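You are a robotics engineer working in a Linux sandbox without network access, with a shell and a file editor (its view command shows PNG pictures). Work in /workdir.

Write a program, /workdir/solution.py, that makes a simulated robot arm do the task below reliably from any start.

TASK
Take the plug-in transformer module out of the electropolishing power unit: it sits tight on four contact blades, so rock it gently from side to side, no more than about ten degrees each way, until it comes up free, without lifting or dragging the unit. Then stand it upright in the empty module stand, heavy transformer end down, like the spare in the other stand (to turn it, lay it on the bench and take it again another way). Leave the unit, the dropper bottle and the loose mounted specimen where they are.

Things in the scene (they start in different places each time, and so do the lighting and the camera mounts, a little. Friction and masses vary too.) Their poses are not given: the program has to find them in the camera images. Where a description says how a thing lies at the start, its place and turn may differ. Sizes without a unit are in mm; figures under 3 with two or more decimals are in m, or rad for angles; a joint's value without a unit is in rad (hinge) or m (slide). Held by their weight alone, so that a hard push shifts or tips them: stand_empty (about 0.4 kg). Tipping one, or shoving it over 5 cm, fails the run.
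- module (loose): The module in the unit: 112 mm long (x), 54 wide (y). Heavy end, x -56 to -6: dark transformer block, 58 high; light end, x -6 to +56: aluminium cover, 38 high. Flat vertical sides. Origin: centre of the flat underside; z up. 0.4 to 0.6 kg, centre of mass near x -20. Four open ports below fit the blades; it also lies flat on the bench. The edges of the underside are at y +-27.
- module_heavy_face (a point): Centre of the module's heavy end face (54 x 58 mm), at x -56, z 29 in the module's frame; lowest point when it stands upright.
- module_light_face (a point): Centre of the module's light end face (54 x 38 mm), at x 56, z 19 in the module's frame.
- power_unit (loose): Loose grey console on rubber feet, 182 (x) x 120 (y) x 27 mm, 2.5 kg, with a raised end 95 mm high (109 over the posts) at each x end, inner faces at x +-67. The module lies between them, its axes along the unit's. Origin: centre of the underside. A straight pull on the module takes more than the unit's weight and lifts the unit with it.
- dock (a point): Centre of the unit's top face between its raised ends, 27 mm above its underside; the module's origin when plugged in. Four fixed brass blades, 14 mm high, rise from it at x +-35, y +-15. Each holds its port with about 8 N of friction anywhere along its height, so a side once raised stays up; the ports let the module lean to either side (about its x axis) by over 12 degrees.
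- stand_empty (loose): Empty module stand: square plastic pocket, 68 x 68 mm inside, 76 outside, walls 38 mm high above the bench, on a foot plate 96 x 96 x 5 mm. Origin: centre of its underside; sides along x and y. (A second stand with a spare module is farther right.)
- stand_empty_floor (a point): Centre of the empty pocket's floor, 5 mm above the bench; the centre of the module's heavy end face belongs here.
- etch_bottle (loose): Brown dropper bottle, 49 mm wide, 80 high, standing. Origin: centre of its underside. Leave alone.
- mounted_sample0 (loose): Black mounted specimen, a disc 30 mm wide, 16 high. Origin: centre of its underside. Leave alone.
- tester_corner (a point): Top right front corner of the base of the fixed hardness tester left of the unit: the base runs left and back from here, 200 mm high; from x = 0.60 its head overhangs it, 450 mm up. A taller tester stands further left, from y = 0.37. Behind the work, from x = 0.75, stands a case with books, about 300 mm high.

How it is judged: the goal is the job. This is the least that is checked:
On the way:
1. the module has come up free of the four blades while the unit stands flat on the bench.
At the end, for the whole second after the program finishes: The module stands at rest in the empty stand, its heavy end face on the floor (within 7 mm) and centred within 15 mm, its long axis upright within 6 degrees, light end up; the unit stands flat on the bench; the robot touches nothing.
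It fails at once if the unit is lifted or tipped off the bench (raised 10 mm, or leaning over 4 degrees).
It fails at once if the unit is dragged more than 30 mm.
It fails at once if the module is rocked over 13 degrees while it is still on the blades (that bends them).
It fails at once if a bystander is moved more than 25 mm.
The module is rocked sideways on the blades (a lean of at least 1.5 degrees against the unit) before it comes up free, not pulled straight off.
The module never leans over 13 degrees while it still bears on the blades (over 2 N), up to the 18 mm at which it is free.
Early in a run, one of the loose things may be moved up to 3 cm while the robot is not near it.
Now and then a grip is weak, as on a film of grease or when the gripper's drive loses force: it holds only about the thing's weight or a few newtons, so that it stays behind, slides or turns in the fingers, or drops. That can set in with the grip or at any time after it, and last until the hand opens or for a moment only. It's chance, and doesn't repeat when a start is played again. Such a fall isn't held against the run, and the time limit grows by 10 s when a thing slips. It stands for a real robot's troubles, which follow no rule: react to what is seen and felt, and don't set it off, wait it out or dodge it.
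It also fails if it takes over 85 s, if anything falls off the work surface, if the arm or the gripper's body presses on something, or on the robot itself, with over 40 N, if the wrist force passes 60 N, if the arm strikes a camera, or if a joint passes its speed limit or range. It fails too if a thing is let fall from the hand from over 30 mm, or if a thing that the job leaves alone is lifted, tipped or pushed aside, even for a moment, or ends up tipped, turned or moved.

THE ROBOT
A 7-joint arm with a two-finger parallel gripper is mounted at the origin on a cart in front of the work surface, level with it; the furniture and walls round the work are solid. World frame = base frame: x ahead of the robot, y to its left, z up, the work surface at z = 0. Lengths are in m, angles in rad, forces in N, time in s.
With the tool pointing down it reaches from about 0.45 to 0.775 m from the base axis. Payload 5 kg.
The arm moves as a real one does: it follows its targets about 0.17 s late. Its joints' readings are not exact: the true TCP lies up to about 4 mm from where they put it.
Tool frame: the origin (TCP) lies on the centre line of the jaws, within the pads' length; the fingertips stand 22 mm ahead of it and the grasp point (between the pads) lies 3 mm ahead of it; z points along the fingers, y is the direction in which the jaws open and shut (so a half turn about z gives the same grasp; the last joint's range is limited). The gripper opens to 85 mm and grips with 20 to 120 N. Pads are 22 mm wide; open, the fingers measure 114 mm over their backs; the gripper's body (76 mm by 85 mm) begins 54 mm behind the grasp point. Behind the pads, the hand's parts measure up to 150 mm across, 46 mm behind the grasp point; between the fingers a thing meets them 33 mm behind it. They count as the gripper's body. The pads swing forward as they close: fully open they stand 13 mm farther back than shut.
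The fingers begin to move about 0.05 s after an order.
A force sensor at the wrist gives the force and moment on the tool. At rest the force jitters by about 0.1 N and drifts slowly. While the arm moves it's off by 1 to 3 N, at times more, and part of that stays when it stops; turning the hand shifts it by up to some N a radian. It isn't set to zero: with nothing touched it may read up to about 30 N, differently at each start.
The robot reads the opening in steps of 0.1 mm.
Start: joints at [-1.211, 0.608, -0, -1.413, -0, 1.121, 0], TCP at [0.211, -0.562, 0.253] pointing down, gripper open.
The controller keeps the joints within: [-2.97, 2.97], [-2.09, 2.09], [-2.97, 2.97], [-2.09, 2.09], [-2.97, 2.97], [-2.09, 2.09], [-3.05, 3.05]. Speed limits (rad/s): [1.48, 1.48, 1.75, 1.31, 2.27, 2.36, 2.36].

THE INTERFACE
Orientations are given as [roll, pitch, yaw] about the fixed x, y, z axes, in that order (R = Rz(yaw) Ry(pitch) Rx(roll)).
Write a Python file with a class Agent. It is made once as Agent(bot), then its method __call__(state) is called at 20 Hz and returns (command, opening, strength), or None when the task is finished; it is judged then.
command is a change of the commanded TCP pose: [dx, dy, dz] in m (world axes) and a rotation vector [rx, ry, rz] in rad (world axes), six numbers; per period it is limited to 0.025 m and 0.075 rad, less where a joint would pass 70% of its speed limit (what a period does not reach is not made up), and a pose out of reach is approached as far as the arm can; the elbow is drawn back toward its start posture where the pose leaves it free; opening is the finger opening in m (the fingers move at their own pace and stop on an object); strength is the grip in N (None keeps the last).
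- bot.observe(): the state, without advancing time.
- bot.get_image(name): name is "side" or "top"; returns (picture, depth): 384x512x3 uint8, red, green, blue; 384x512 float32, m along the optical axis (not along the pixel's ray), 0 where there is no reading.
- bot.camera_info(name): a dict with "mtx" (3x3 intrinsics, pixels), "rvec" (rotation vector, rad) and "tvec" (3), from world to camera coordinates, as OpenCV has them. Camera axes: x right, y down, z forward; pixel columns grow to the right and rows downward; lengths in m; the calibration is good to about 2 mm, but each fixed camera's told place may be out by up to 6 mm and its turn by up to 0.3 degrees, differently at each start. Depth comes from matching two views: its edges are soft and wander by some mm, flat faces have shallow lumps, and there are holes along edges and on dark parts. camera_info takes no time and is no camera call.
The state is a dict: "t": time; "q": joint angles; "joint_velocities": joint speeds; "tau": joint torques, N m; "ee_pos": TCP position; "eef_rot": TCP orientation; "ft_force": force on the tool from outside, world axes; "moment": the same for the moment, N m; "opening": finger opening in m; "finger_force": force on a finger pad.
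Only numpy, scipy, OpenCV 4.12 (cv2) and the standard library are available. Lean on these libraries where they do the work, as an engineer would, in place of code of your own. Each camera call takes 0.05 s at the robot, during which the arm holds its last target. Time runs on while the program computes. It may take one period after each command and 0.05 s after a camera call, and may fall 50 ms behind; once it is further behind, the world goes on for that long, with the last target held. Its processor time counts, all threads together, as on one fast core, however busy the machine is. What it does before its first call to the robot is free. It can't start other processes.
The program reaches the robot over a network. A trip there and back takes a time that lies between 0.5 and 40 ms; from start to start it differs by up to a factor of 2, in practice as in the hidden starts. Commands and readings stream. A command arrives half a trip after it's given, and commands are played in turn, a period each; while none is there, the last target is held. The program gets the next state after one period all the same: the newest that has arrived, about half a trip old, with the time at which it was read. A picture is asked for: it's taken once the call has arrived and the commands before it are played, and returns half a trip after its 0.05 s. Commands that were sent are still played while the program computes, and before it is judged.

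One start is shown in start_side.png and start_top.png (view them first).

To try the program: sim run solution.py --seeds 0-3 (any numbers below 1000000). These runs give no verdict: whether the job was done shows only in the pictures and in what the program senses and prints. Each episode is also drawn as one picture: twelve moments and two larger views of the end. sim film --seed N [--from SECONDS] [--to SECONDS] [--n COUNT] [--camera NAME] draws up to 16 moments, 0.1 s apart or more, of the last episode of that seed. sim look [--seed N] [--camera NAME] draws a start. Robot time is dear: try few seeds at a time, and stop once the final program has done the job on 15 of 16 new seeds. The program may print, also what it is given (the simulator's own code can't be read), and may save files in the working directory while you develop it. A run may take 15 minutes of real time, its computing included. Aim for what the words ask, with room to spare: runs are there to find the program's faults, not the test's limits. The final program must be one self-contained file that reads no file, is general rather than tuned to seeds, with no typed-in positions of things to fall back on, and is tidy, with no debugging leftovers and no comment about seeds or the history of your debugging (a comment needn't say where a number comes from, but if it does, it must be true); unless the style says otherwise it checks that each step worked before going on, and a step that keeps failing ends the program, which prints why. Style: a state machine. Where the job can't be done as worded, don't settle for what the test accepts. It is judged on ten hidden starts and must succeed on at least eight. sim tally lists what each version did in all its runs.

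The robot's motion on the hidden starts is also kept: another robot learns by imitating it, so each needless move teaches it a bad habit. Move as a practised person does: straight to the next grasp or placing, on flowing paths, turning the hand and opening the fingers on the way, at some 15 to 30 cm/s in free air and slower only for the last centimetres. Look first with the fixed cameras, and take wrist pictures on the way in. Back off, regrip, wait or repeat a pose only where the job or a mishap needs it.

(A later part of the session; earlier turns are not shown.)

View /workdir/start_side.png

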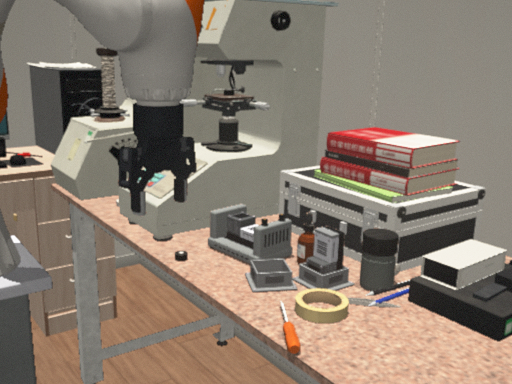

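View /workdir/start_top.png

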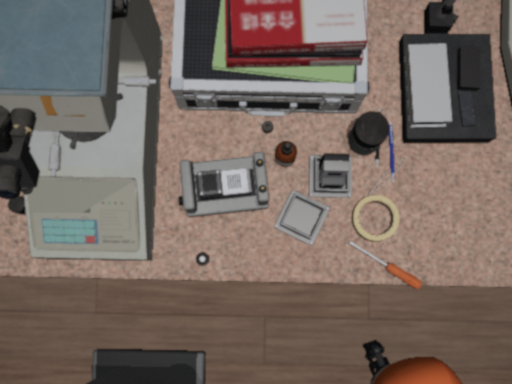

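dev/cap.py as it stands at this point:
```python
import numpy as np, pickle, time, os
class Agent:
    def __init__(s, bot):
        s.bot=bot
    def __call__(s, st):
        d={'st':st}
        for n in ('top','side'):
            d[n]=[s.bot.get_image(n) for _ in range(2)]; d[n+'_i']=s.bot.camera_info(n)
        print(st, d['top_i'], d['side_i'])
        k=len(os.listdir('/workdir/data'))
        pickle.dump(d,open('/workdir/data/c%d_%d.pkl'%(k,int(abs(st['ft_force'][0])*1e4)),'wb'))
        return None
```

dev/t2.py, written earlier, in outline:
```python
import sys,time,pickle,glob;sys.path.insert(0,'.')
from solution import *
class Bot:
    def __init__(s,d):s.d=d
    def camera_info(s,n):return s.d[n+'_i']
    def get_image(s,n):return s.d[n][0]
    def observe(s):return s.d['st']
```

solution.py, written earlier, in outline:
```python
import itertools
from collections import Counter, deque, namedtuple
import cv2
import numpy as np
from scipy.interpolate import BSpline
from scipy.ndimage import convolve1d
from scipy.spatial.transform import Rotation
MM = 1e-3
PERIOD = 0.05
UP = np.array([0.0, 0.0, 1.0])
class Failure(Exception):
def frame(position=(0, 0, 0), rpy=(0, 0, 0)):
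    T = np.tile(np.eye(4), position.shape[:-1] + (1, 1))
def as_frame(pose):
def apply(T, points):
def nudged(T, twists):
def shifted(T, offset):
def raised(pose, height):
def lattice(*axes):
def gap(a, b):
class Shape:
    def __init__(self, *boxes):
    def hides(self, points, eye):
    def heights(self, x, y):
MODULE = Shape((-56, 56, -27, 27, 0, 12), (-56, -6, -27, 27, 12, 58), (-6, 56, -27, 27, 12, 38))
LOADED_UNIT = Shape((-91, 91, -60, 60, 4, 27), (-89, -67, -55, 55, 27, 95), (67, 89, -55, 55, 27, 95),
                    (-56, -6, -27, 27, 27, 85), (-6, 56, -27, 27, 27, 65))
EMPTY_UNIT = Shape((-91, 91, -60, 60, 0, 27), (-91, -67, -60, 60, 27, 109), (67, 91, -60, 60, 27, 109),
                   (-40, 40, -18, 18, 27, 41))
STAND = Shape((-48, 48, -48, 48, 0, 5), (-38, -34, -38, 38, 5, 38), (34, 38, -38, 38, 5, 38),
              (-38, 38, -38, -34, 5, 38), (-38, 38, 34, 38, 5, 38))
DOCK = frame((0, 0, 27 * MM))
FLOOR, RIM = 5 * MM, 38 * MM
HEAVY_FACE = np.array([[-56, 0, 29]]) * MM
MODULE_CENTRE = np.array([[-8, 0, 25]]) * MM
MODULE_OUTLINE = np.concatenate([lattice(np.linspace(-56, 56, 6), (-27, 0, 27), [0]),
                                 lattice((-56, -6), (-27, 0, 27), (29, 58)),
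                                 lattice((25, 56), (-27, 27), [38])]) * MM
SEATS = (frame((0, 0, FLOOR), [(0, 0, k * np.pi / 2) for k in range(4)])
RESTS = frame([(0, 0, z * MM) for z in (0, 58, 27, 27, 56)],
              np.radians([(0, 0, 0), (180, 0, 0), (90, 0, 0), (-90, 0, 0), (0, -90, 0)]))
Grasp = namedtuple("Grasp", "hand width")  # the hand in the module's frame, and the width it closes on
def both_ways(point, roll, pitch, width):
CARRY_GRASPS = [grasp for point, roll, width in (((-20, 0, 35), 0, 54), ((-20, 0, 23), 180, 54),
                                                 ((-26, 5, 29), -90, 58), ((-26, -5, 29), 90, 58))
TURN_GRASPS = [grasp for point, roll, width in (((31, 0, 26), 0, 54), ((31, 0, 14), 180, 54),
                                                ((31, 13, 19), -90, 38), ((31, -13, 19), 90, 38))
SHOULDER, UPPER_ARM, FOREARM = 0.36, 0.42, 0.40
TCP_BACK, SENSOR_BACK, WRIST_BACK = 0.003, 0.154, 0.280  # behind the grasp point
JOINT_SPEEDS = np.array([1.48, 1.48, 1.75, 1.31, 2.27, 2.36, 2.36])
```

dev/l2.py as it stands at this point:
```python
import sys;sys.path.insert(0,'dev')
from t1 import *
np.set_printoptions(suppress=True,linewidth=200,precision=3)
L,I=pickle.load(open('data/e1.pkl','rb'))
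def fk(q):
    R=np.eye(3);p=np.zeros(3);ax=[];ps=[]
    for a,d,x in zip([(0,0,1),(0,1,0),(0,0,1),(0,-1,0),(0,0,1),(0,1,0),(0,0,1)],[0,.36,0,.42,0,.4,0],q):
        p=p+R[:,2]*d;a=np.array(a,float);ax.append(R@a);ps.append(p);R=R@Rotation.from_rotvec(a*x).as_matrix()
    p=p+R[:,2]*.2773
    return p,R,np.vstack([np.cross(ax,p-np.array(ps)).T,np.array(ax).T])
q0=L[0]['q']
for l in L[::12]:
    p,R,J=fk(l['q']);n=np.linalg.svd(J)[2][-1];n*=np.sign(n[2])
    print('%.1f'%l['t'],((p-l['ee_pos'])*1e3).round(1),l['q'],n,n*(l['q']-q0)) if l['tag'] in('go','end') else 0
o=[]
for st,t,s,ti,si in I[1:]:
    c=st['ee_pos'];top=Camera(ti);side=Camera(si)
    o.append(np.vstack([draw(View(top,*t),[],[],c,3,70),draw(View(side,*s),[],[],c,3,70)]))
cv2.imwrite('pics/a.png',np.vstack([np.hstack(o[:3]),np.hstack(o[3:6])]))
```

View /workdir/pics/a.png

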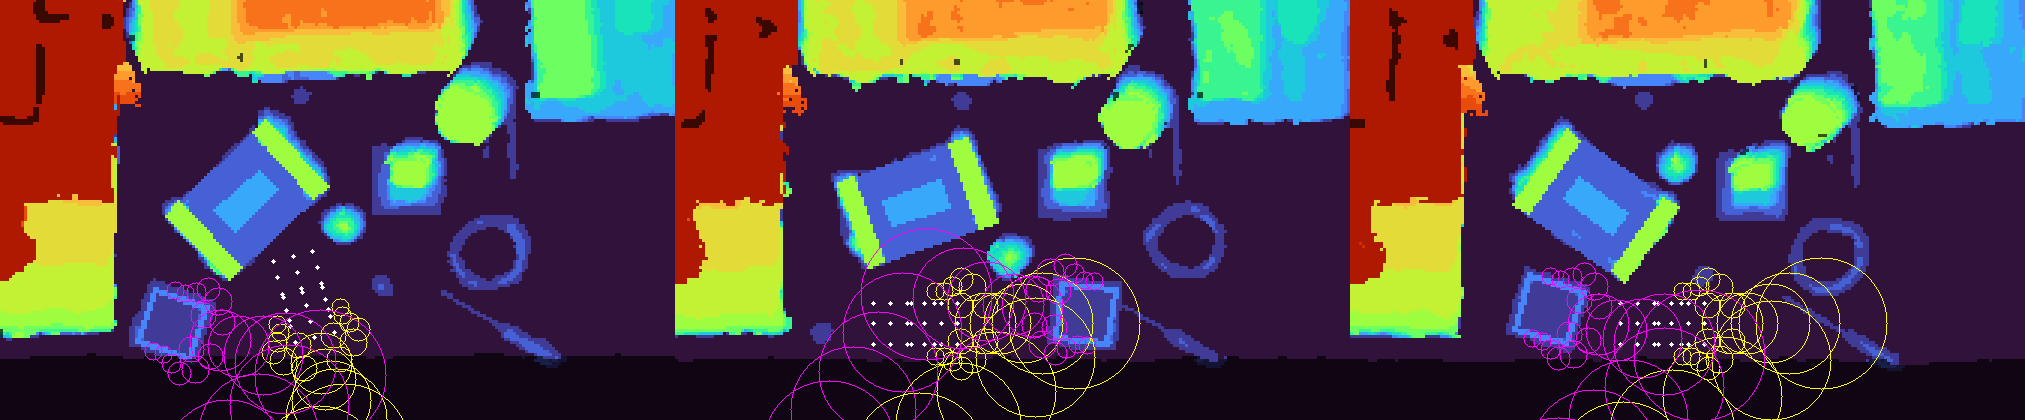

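```bash
cd /workdir; mkdir -p starts; cat > dev/cap.py <<'E'
import numpy as np, pickle
class Agent:
    def __init__(s, bot): s.bot=bot
    def __call__(s, st):
        d={'st':st}
        for n in ('top','side'):
            d[n]=[s.bot.get_image(n)]; d[n+'_i']=s.bot.camera_info(n)
        k=int(abs(st['ft_force'][0])*1e5);print(k)
        pickle.dump(d,open('/workdir/starts/%d.pkl'%k,'wb'))
E
sim run dev/cap.py --seeds 6-23 > cap.log; python3 - <<'E'
import re,os,shutil
for s,k in re.findall(r'seed (\d+): ran.*?printed:\s+(\d+)',open('cap.log').read(),re.S): os.rename(f'starts/{k}.pkl',f'starts/s{int(s):02d}.pkl')
for s,f in enumerate('c2_32444 c1_9466 c3_2422 c0_29541 c5_73362 c4_14542'.split()): shutil.copy(f'data/{f}.pkl',f'starts/s{s:02d}.pkl')
E
rm cap.log; cat > dev/t3.py <<'E'
import sys;sys.path.insert(0,'dev')
from t2 import *
o=[]
for f in sorted(glob.glob('starts/*.pkl')):
    d=pickle.load(open(f,'rb'));A=Agent(Bot(d));A(d['st'])
    im=cv2.resize(d['top'][0][0][100:300,140:420,::-1],None,fx=1.2,fy=1.2);cv2.putText(im,f[7:10]+A.name,(5,20),0,.6,(0,255,0),2);o.append(im)
    print(f,A.name,A.plan_cost,A.unit[:2,3],A.stand[:2,3],[A.planner.seats(A.stand,g)[1].round(1) for g in TURN_GRASPS[0:6:2]])
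cv2.imwrite('pics/a.png',np.vstack([np.hstack(o[i:i+6]) for i in range(0,len(o),6)]))
E
OMP_NUM_THREADS=1 python3 dev/t3.py | grep -v Stopped
```

View /workdir/pics/a.png

```text
starts/s00.pkl SURVEY None [ 0.554 -0.342] [ 0.472 -0.514] [array([0.1, inf, inf, inf]), array([0.1, inf, inf, 4.5]), array([0.3, inf, 2.6, 3. ])]
starts/s01.pkl REACH 6.054307207976834 [ 0.593 -0.285] [ 0.447 -0.508] [array([inf, inf, 0.1, 0. ]), array([inf, inf, 0.4, 0.3]), array([0.4, 1.6, 0.6, 0.7])]
starts/s02.pkl SURVEY None [ 0.505 -0.271] [ 0.485 -0.462] [array([inf, inf, 0.2, inf]), array([0.6, inf, 0.2, 1.4]), array([0.2, 2.2, 0.5, 1.8])]
starts/s03.pkl REACH 7.872757252383356 [ 0.597 -0.291] [ 0.433 -0.191] [array([2.7, inf, inf, inf]), array([1.9, inf, inf, inf]), array([ 2., inf, inf, inf])]
starts/s04.pkl REACH 14.389316726554089 [ 0.59 -0.29] [ 0.451 -0.227] [array([ 2., inf, inf, inf]), array([0.8, inf, inf, inf]), array([0.5, inf, 6.8, inf])]
starts/s05.pkl SURVEY None [ 0.553 -0.364] [ 0.431 -0.187] [array([ 1., inf, inf, inf]), array([1.1, inf, inf, inf]), array([1.6, inf, inf, inf])]
starts/s06.pkl REACH 10.558149901086328 [ 0.597 -0.241] [ 0.5   -0.467] [array([inf, inf, 0.4, 1. ]), array([1.9, inf, 0.2, 1.2]), array([0.2, inf, 0.5, 1.5])]
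starts/s07.pkl REACH 8.950142118140942 [ 0.619 -0.241] [ 0.445 -0.172] [array([inf, 4.9, inf, inf]), array([inf, 3.8, inf, inf]), array([inf, 3.2, inf, inf])]
starts/s08.pkl REACH 10.207160255818586 [ 0.575 -0.311] [ 0.484 -0.51 ] [array([0. , inf, inf, 0.6]), array([0.2, inf, inf, 0.4]), array([0.5, inf, inf, 0.6])]
starts/s09.pkl SURVEY None [ 0.532 -0.287] [ 0.483 -0.468] [array([ 0., inf, inf, inf]), array([0.2, inf, 0.7, 2.4]), array([0.4, 2.5, 0.2, 2.2])]
starts/s10.pkl SURVEY None [ 0.577 -0.235] [ 0.485 -0.423] [array([0. , inf, 0.8, inf]), array([0.2, inf, 0. , 1.9]), array([0.4, inf, 0.2, inf])]
starts/s11.pkl SURVEY None [ 0.504 -0.353] [ 0.428 -0.172] [array([2.9, inf, inf, inf]), array([2.3, inf, inf, inf]), array([2.4, inf, inf, inf])]
starts/s12.pkl SURVEY None [ 0.567 -0.303] [ 0.473 -0.496] [array([ 0., inf,  0., inf]), array([0. , inf, 0.1, inf]), array([0.2, inf, 0.4, inf])]
starts/s13.pkl REACH 16.52262539222831 [ 0.584 -0.321] [ 0.439 -0.168] [array([1.5, inf, inf, inf]), array([1.7, inf, inf, inf]), array([2.2, inf, inf, inf])]
starts/s14.pkl REACH 13.931743505632204 [ 0.543 -0.329] [ 0.456 -0.202] [array([inf, 3.3, inf, inf]), array([inf, 2.5, inf, inf]), array([inf, 2.2, inf, inf])]
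starts/s15.pkl SURVEY None [ 0.543 -0.349] [ 0.447 -0.211] [array([inf, inf, inf, inf]), array([inf, inf, inf, inf]), array([inf, 2.3, inf, inf])]
starts/s16.pkl SURVEY None [ 0.495 -0.357] [ 0.559 -0.228] [array([2.6, inf, inf, inf]), array([2.1, inf, inf, inf]), array([1.6, inf, inf, inf])]
starts/s17.pkl SURVEY None [ 0.578 -0.319] [ 0.435 -0.185] [array([inf, 4.1, inf, inf]), array([inf, 3.2, inf, inf]), array([inf, 1.9, inf, inf])]
starts/s18.pkl REACH 8.884594477360233 [ 0.511 -0.269] [ 0.462 -0.475] [array([inf, inf, 1.9, 0.4]), array([1.2, inf, 0.4, 0.7]), array([0.1, 1.4, 0.5, 1.1])]
starts/s19.pkl SURVEY None [ 0.506 -0.336] [ 0.467 -0.175] [array([inf, 3.4, inf, inf]), array([inf, 2.2, inf, inf]), array([inf, 1.4, inf, inf])]
starts/s20.pkl SURVEY None [ 0.512 -0.294] [ 0.509 -0.439] [array([0. , inf, 2.1, inf]), array([0.1, inf, 0.2, inf]), array([0.4, inf, 0.3, inf])]
starts/s21.pkl REACH 8.476338124620023 [ 0.625 -0.231] [ 0.467 -0.154] [array([inf, inf, inf, inf]), array([4.5, inf, inf, inf]), array([4.3, inf, inf, inf])]
starts/s22.pkl SURVEY None [ 0.498 -0.339] [ 0.479 -0.172] [array([inf, inf, inf, inf]), array([inf, inf, inf, inf]), array([inf, 3.2, inf, inf])]
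starts/s23.pkl SURVEY None [ 0.553 -0.331] [ 0.461 -0.176] [array([2.1, inf, inf, inf]), array([1.5, inf, inf, inf]), array([1.8, inf, inf, inf])]
```

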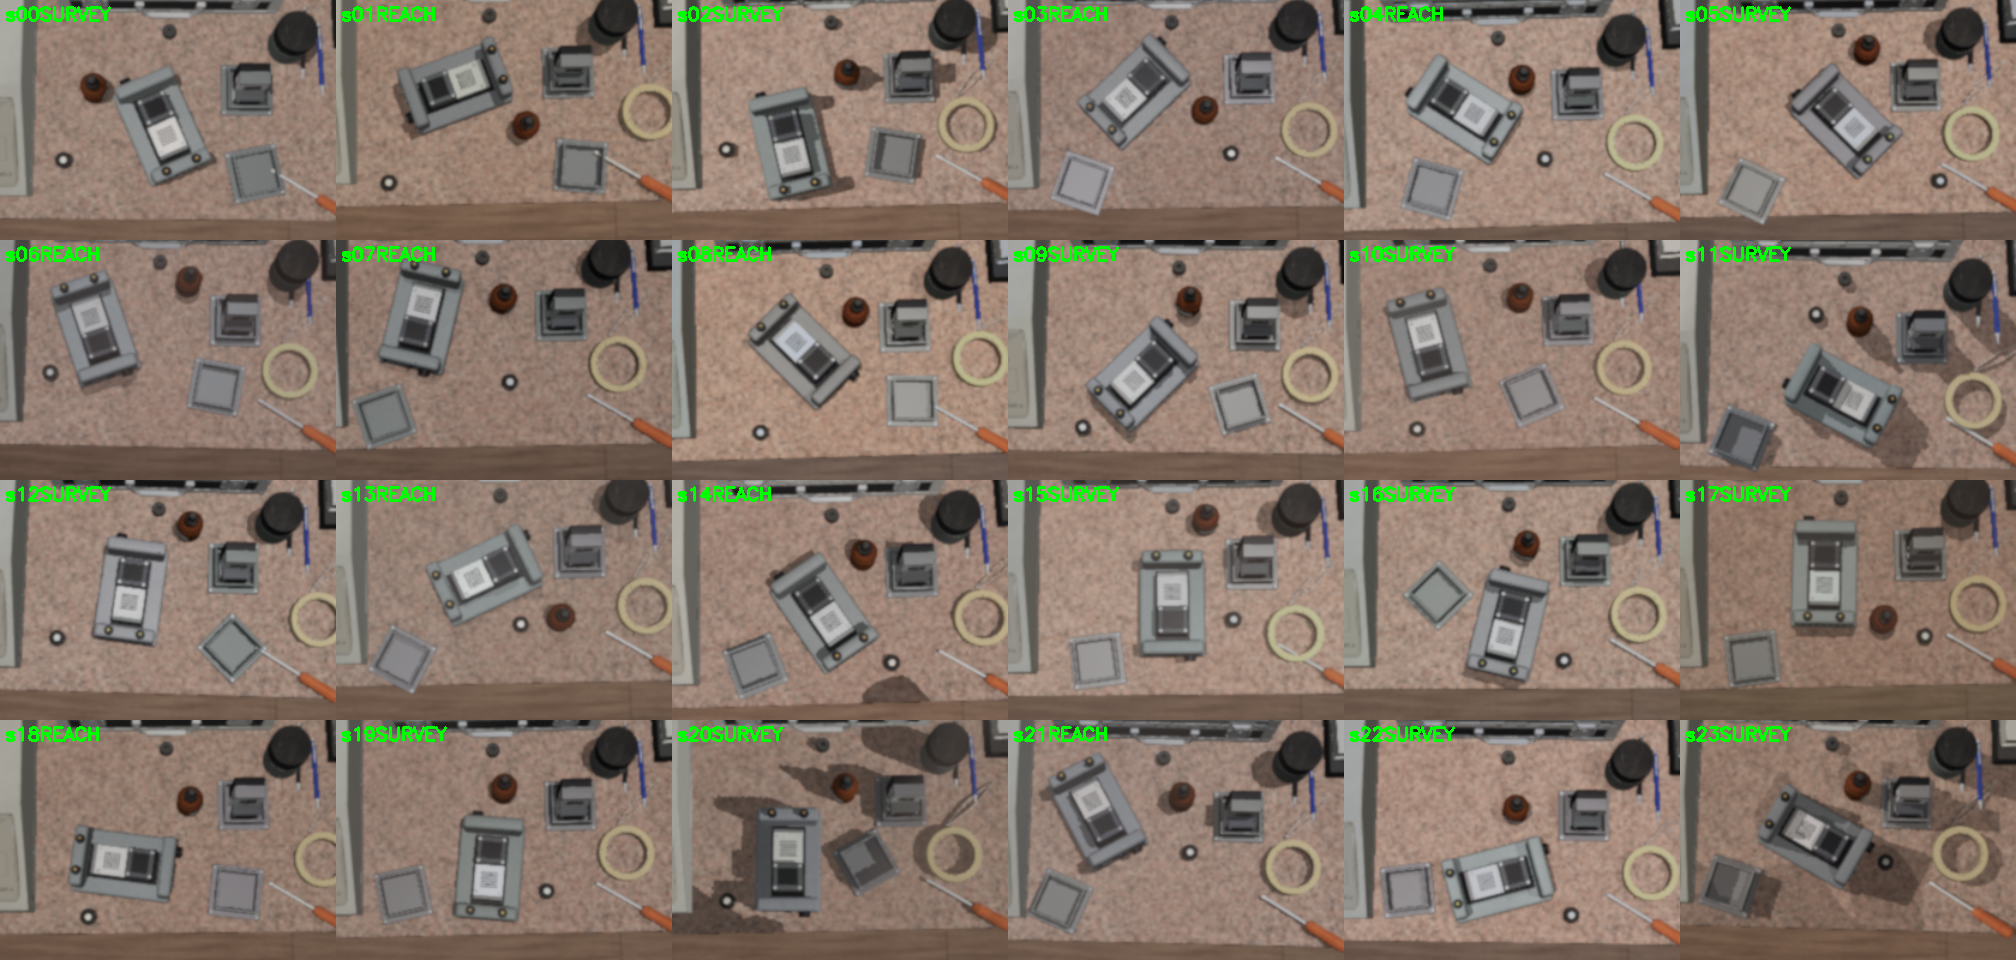

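```bash
cd /workdir; cat > dev/t4.py <<'E'
import sys;sys.path.insert(0,'dev')
from t2 import *
import solution as S
lp,tp=Planner.lay_path,Planner.turn_path;C=Counter()
def l2(*a):r=lp(*a);C['lay',r is not None]+=1;return r
def t2(*a):r=tp(*a);C['turn',r is not None]+=1;return r
Planner.lay_path,Planner.turn_path=l2,t2
for f in sorted(glob.glob('starts/*.pkl')):
    C.clear();d=pickle.load(open(f,'rb'));A=Agent(Bot(d));A(d['st']);P=A.planner
    places=lattice(MAP_X[::2],MAP_Y[::2],[0]);places=places[(A.site.distances[cells(places)+(0,)]>.03**2)&(A.site.brink[cells(places)]>.03)&(np.linalg.norm(places,axis=1)<.8)]
    sp=(frame(places)[:,None]@frame(rpy=lattice([0],[0],np.radians(np.arange(0,360,10))))).reshape(-1,4,4)
    b=P.spot_cost(sp);sp=sp[np.isfinite(b)];b=b[np.isfinite(b)]
    c=np.minimum(*[P.stance(sp@g.hand) for g in CARRY_GRASPS[:2]]);t=np.array([P.stance(sp@g.hand) for g in TURN_GRASPS[:6]])
    k=(b+c+t.min(0)).argmin()
    print(f,A.name,dict(C),len(sp),np.isfinite(c).sum(),np.isfinite(t+c).sum(1),'best',b[k].round(1),c[k].round(1),t[:,k].round(1),sp[k,:2,3])
E
OMP_NUM_THREADS=1 python3 dev/t4.py | grep -v Stopped
```

```text
starts/s00.pkl SURVEY {} 1125 293 [0 0 0 0 1 0] best 2.9 2.3 [inf inf inf inf 3.7 inf] [ 0.472 -0.244]
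starts/s01.pkl REACH {('lay', True): 1, ('turn', True): 1} 1456 664 [68 68 51 46 41 34] best 1.2 1.8 [1.  1.6 2.2 2.8 inf inf] [ 0.44  -0.284]
starts/s02.pkl SURVEY {} 2130 606 [0 0 0 0 0 0] best 2.9 inf [inf inf inf inf inf inf] [ 0.56  -0.396]
starts/s03.pkl REACH {('lay', True): 1, ('turn', True): 1} 1772 1055 [282 274 224 214 138 117] best 0.8 0.0 [0.8 1.3 3.  3.1 inf inf] [ 0.448 -0.364]
starts/s04.pkl REACH {('lay', True): 1, ('turn', True): 1} 635 224 [8 8 2 2 1 1] best 3.5 0.7 [ 4.  4. inf inf inf inf] [ 0.432 -0.46 ]
starts/s05.pkl SURVEY {} 3965 544 [0 0 0 0 0 0] best 5.5 inf [inf inf inf inf inf inf] [ 0.456 -0.3  ]
starts/s06.pkl REACH {('lay', True): 1, ('turn', True): 1} 1531 352 [18 16  0  0  0  0] best 1.4 2.9 [2.7 2.7 inf inf inf inf] [ 0.608 -0.38 ]
starts/s07.pkl REACH {('lay', True): 1, ('turn', True): 1} 2911 1433 [250 232 134 132 104  95] best 2.0 0.7 [0.6 0.6 0.7 0.7 0.9 1.3] [ 0.552 -0.388]
starts/s08.pkl REACH {('lay', True): 1, ('turn', True): 1} 850 134 [4 4 4 2 4 0] best 3.0 2.7 [1.4 1.4 1.5 inf 2.  inf] [ 0.488 -0.196]
starts/s09.pkl SURVEY {} 3393 867 [0 0 0 0 0 0] best 2.9 inf [inf inf inf inf inf inf] [ 0.552 -0.156]
starts/s10.pkl SURVEY {} 492 104 [0 0 0 0 0 0] best 4.6 inf [inf inf inf inf inf inf] [ 0.432 -0.292]
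starts/s11.pkl SURVEY {} 3459 605 [0 0 0 0 0 0] best 4.0 1.6 [inf inf inf inf inf inf] [ 0.448 -0.516]
starts/s12.pkl SURVEY {} 1028 1 [0 0 0 0 0 0] best 5.9 inf [inf inf inf inf inf inf] [ 0.432 -0.324]
starts/s13.pkl REACH {('lay', True): 1, ('turn', True): 1} 1885 228 [0 0 0 0 0 0] best 5.3 inf [inf inf inf inf inf inf] [ 0.44 -0.46]
starts/s14.pkl REACH {('lay', True): 1, ('turn', True): 1} 1647 56 [2 2 1 1 0 0] best 2.7 2.7 [2.4 2.4 3.  3.  inf inf] [ 0.504 -0.5  ]
starts/s15.pkl SURVEY {} 5061 1390 [1 1 0 0 0 0] best 0.3 2.5 [3.8 3.8 inf inf inf inf] [ 0.632 -0.22 ]
starts/s16.pkl SURVEY {} 2164 845 [0 0 0 0 0 0] best 5.2 0.9 [inf inf inf inf inf inf] [ 0.432 -0.212]
starts/s17.pkl SURVEY {} 2005 148 [0 0 0 0 0 0] best 5.1 inf [inf inf inf inf inf inf] [ 0.432 -0.42 ]
starts/s18.pkl REACH {('lay', True): 1, ('turn', True): 1} 4290 2368 [14 14  0  0  0  0] best 0.6 0.4 [3.1 3.1 inf inf inf inf] [ 0.672 -0.284]
starts/s19.pkl SURVEY {} 5396 1930 [0 0 0 0 0 0] best 4.7 inf [inf inf inf inf inf inf] [ 0.472 -0.5  ]
starts/s20.pkl SURVEY {} 2129 182 [0 0 0 0 0 0] best 3.2 inf [inf inf inf inf inf inf] [ 0.48  -0.164]
starts/s21.pkl REACH {('lay', True): 1, ('turn', True): 1} 4475 3604 [1188 1135  753  717  571  489] best 0.2 0.0 [0.3 0.7 inf inf inf inf] [ 0.464 -0.388]
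starts/s22.pkl SURVEY {} 6605 3402 [11 11  2  2  0  0] best 0.0 1.0 [ 3.  3. inf inf inf inf] [ 0.656 -0.252]
starts/s23.pkl SURVEY {} 1582 41 [0 0 0 0 0 0] best 6.0 inf [inf inf inf inf inf inf] [ 0.432 -0.54 ]
```

```bash
cd /workdir; cat > dev/null.py <<'E'
import pickle,numpy as np,sys
from scipy.spatial.transform import Rotation
np.set_printoptions(suppress=True,linewidth=200,precision=3)
def fk(q):
    R=np.eye(3);p=np.zeros(3);ax=[];ps=[]
    for a,d,x in zip([(0,0,1),(0,1,0),(0,0,1),(0,-1,0),(0,0,1),(0,1,0),(0,0,1)],[0,.36,0,.42,0,.4,0],q):
        p=p+R[:,2]*d;a=np.array(a,float);ax.append(R@a);ps.append(p);R=R@Rotation.from_rotvec(a*x).as_matrix()
    p=p+R[:,2]*.2773
    return p,R,np.vstack([np.cross(ax,p-np.array(ps)).T,np.array(ax).T])
L,I=pickle.load(open('data/e1.pkl','rb'))
Q=np.array([l['q'] for l in L]);T=np.array([l['t'] for l in L]);q0=Q[0]
A=[];b=[]
for i in range(3,len(L)-4,4):
    q=Q[i:i+5].mean(0);J=fk(q)[2];n=np.linalg.svd(J)[2][-1];n*=np.sign(n[2]);v=sum((lambda m:m*np.sign(m[2]))(np.linalg.svd(fk((Q[j]+Q[j+1])/2)[2])[2][-1])@(Q[j+1]-Q[j]) for j in range(i,i+4))/.2
    if L[i]['tag'] in('go','down','end'):print(T[i].round(1),v.round(4),n*(q0-q),np.abs(Q[i+4]-Q[i]).max().round(3))
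    if not 22.3<T[i]<23.6:A.append(n*(q0-q));b.append(v)
c=np.linalg.lstsq(np.array(A),np.array(b),rcond=None);print(c[0],np.std(b),np.std(b-np.array(A)@c[0]))
E
python3 dev/null.py
```

```text
0.2 0.0 [ 0.001  0.    -0.    -0.    -0.     0.    -0.001] 0.007
0.4 -0.0008 [ 0.008  0.    -0.001 -0.    -0.     0.    -0.006] 0.028
0.6 -0.0025 [ 0.024  0.    -0.004  0.    -0.001  0.    -0.019] 0.053
0.8 -0.0052 [ 0.051  0.    -0.007 -0.    -0.003  0.    -0.039] 0.076
1.0 -0.0087 [ 0.086  0.    -0.012  0.    -0.005  0.    -0.067] 0.095
1.2 -0.0124 [ 0.128  0.    -0.017 -0.    -0.007  0.    -0.102] 0.107
1.4 -0.0157 [ 0.172  0.    -0.022 -0.    -0.01   0.001 -0.141] 0.11
1.6 -0.0183 [ 0.212 -0.    -0.025  0.    -0.012  0.001 -0.181] 0.104
1.8 -0.0201 [ 0.245 -0.001 -0.026 -0.    -0.015  0.001 -0.218] 0.091
2.0 -0.0211 [ 0.269 -0.001 -0.026 -0.    -0.016  0.001 -0.248] 0.072
2.2 -0.0213 [ 0.285 -0.002 -0.025  0.    -0.016  0.001 -0.269] 0.052
2.4 -0.0207 [ 0.293 -0.002 -0.023 -0.    -0.016  0.001 -0.282] 0.033
2.6 -0.0198 [ 0.297 -0.002 -0.022 -0.    -0.015  0.001 -0.288] 0.012
2.8 -0.0184 [ 0.298 -0.002 -0.02  -0.    -0.014  0.001 -0.289] 0.003
3.0 -0.0231 [ 0.299 -0.002 -0.018  0.    -0.013  0.001 -0.288] 0.003
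3.4 -0.0105 [ 0.299 -0.001 -0.017 -0.    -0.012  0.001 -0.289] 0.009
3.6 -0.0141 [ 0.296 -0.001 -0.016  0.    -0.012  0.001 -0.293] 0.033
3.8 -0.0135 [ 0.289 -0.002 -0.014 -0.    -0.012  0.001 -0.303] 0.048
4.0 -0.0123 [ 0.28  -0.002 -0.012  0.    -0.012  0.001 -0.314] 0.044
4.2 -0.0115 [ 0.273 -0.002 -0.01   0.    -0.011  0.001 -0.322] 0.025
4.4 -0.0106 [ 0.27  -0.002 -0.009 -0.    -0.011  0.001 -0.325] 0.005
4.6 -0.0098 [ 0.27  -0.001 -0.009  0.    -0.01   0.001 -0.325] 0.001
4.8 -0.0123 [ 0.27  -0.001 -0.008  0.    -0.009  0.001 -0.325] 0.002
18.1 -0.0026 [ 0.253 -0.004 -0.033  0.     0.034 -0.006 -0.307] 0.014
18.3 -0.0034 [ 0.263 -0.003 -0.023  0.     0.024 -0.004 -0.308] 0.069
18.5 -0.002 [ 0.279 -0.001 -0.007  0.     0.008 -0.001 -0.309] 0.056
18.7 0.0006 [ 0.284 -0.    -0.    -0.     0.002 -0.    -0.309] 0.01
18.9 0.0009 [ 0.285  0.     0.001  0.     0.001 -0.    -0.309] 0.001
19.1 0.001 [ 0.285  0.     0.001  0.     0.001 -0.    -0.309] 0.001
19.4 0.0006 [ 0.287  0.     0.001 -0.     0.001 -0.    -0.307] 0.016
19.6 0.0007 [ 0.293  0.     0.001  0.     0.001 -0.    -0.3  ] 0.045
19.8 0.0006 [ 0.302  0.     0.001 -0.     0.001 -0.    -0.287] 0.062
20.0 0.0006 [ 0.311  0.     0.001 -0.     0.    -0.    -0.274] 0.057
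20.2 0.0006 [ 0.317  0.     0.001 -0.     0.    -0.    -0.264] 0.028
20.4 0.0004 [ 0.318  0.     0.001  0.     0.    -0.    -0.261] 0.004
20.6 0.0005 [ 0.318  0.     0.001  0.     0.    -0.    -0.261] 0.0
20.8 0.0007 [ 0.318  0.     0.     0.     0.     0.    -0.261] 0.001
21.2 0.0002 [ 0.314 -0.    -0.002 -0.     0.004  0.    -0.257] 0.027
21.4 0.0022 [ 0.291 -0.001 -0.014  0.     0.019  0.001 -0.238] 0.086
21.6 0.0056 [ 0.249 -0.003 -0.032 -0.     0.043  0.005 -0.208] 0.146
21.8 0.0095 [ 0.197 -0.006 -0.053  0.     0.07   0.014 -0.177] 0.189
22.0 0.014 [ 0.146 -0.01  -0.071 -0.     0.093  0.027 -0.151] 0.203
22.2 0.0217 [ 0.104 -0.014 -0.086  0.     0.113  0.037 -0.131] 0.181
22.4 0.438 [ 0.075 -0.018 -0.114  0.     0.119  0.038 -0.117] 0.119
22.6 0.7716 [ 0.057 -0.031 -0.203 -0.     0.074  0.022 -0.116] 0.118
22.8 0.1026 [ 0.052 -0.037 -0.247 -0.     0.048  0.014 -0.119] 0.016
23.0 0.0102 [ 0.051 -0.038 -0.252 -0.     0.045  0.013 -0.119] 0.002
23.4 0.0009 [ 0.052 -0.038 -0.252  0.     0.046  0.014 -0.12 ] 0.015
23.6 0.0007 [ 0.054 -0.041 -0.255 -0.     0.053  0.017 -0.133] 0.092
23.8 0.0021 [ 0.059 -0.045 -0.258 -0.     0.073  0.026 -0.165] 0.158
24.0 0.0045 [ 0.06  -0.046 -0.259 -0.     0.101  0.038 -0.206] 0.18
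24.2 -0.0146 [ 0.055 -0.043 -0.255  0.     0.132  0.047 -0.242] 0.18
24.4 -0.0289 [ 0.049 -0.036 -0.247  0.     0.163  0.048 -0.267] 0.154
24.6 -0.0184 [ 0.042 -0.029 -0.241  0.     0.187  0.043 -0.281] 0.106
24.8 -0.0114 [ 0.038 -0.025 -0.238 -0.     0.201  0.037 -0.287] 0.046
25.0 -0.0095 [ 0.037 -0.024 -0.236  0.     0.206  0.035 -0.288] 0.007
25.2 -0.0086 [ 0.037 -0.023 -0.235 -0.     0.207  0.035 -0.288] 0.001
[ 0.014 -2.198  0.564 -0.     0.278  0.295  0.018] 0.007563399149039537 0.004953937938766195
```

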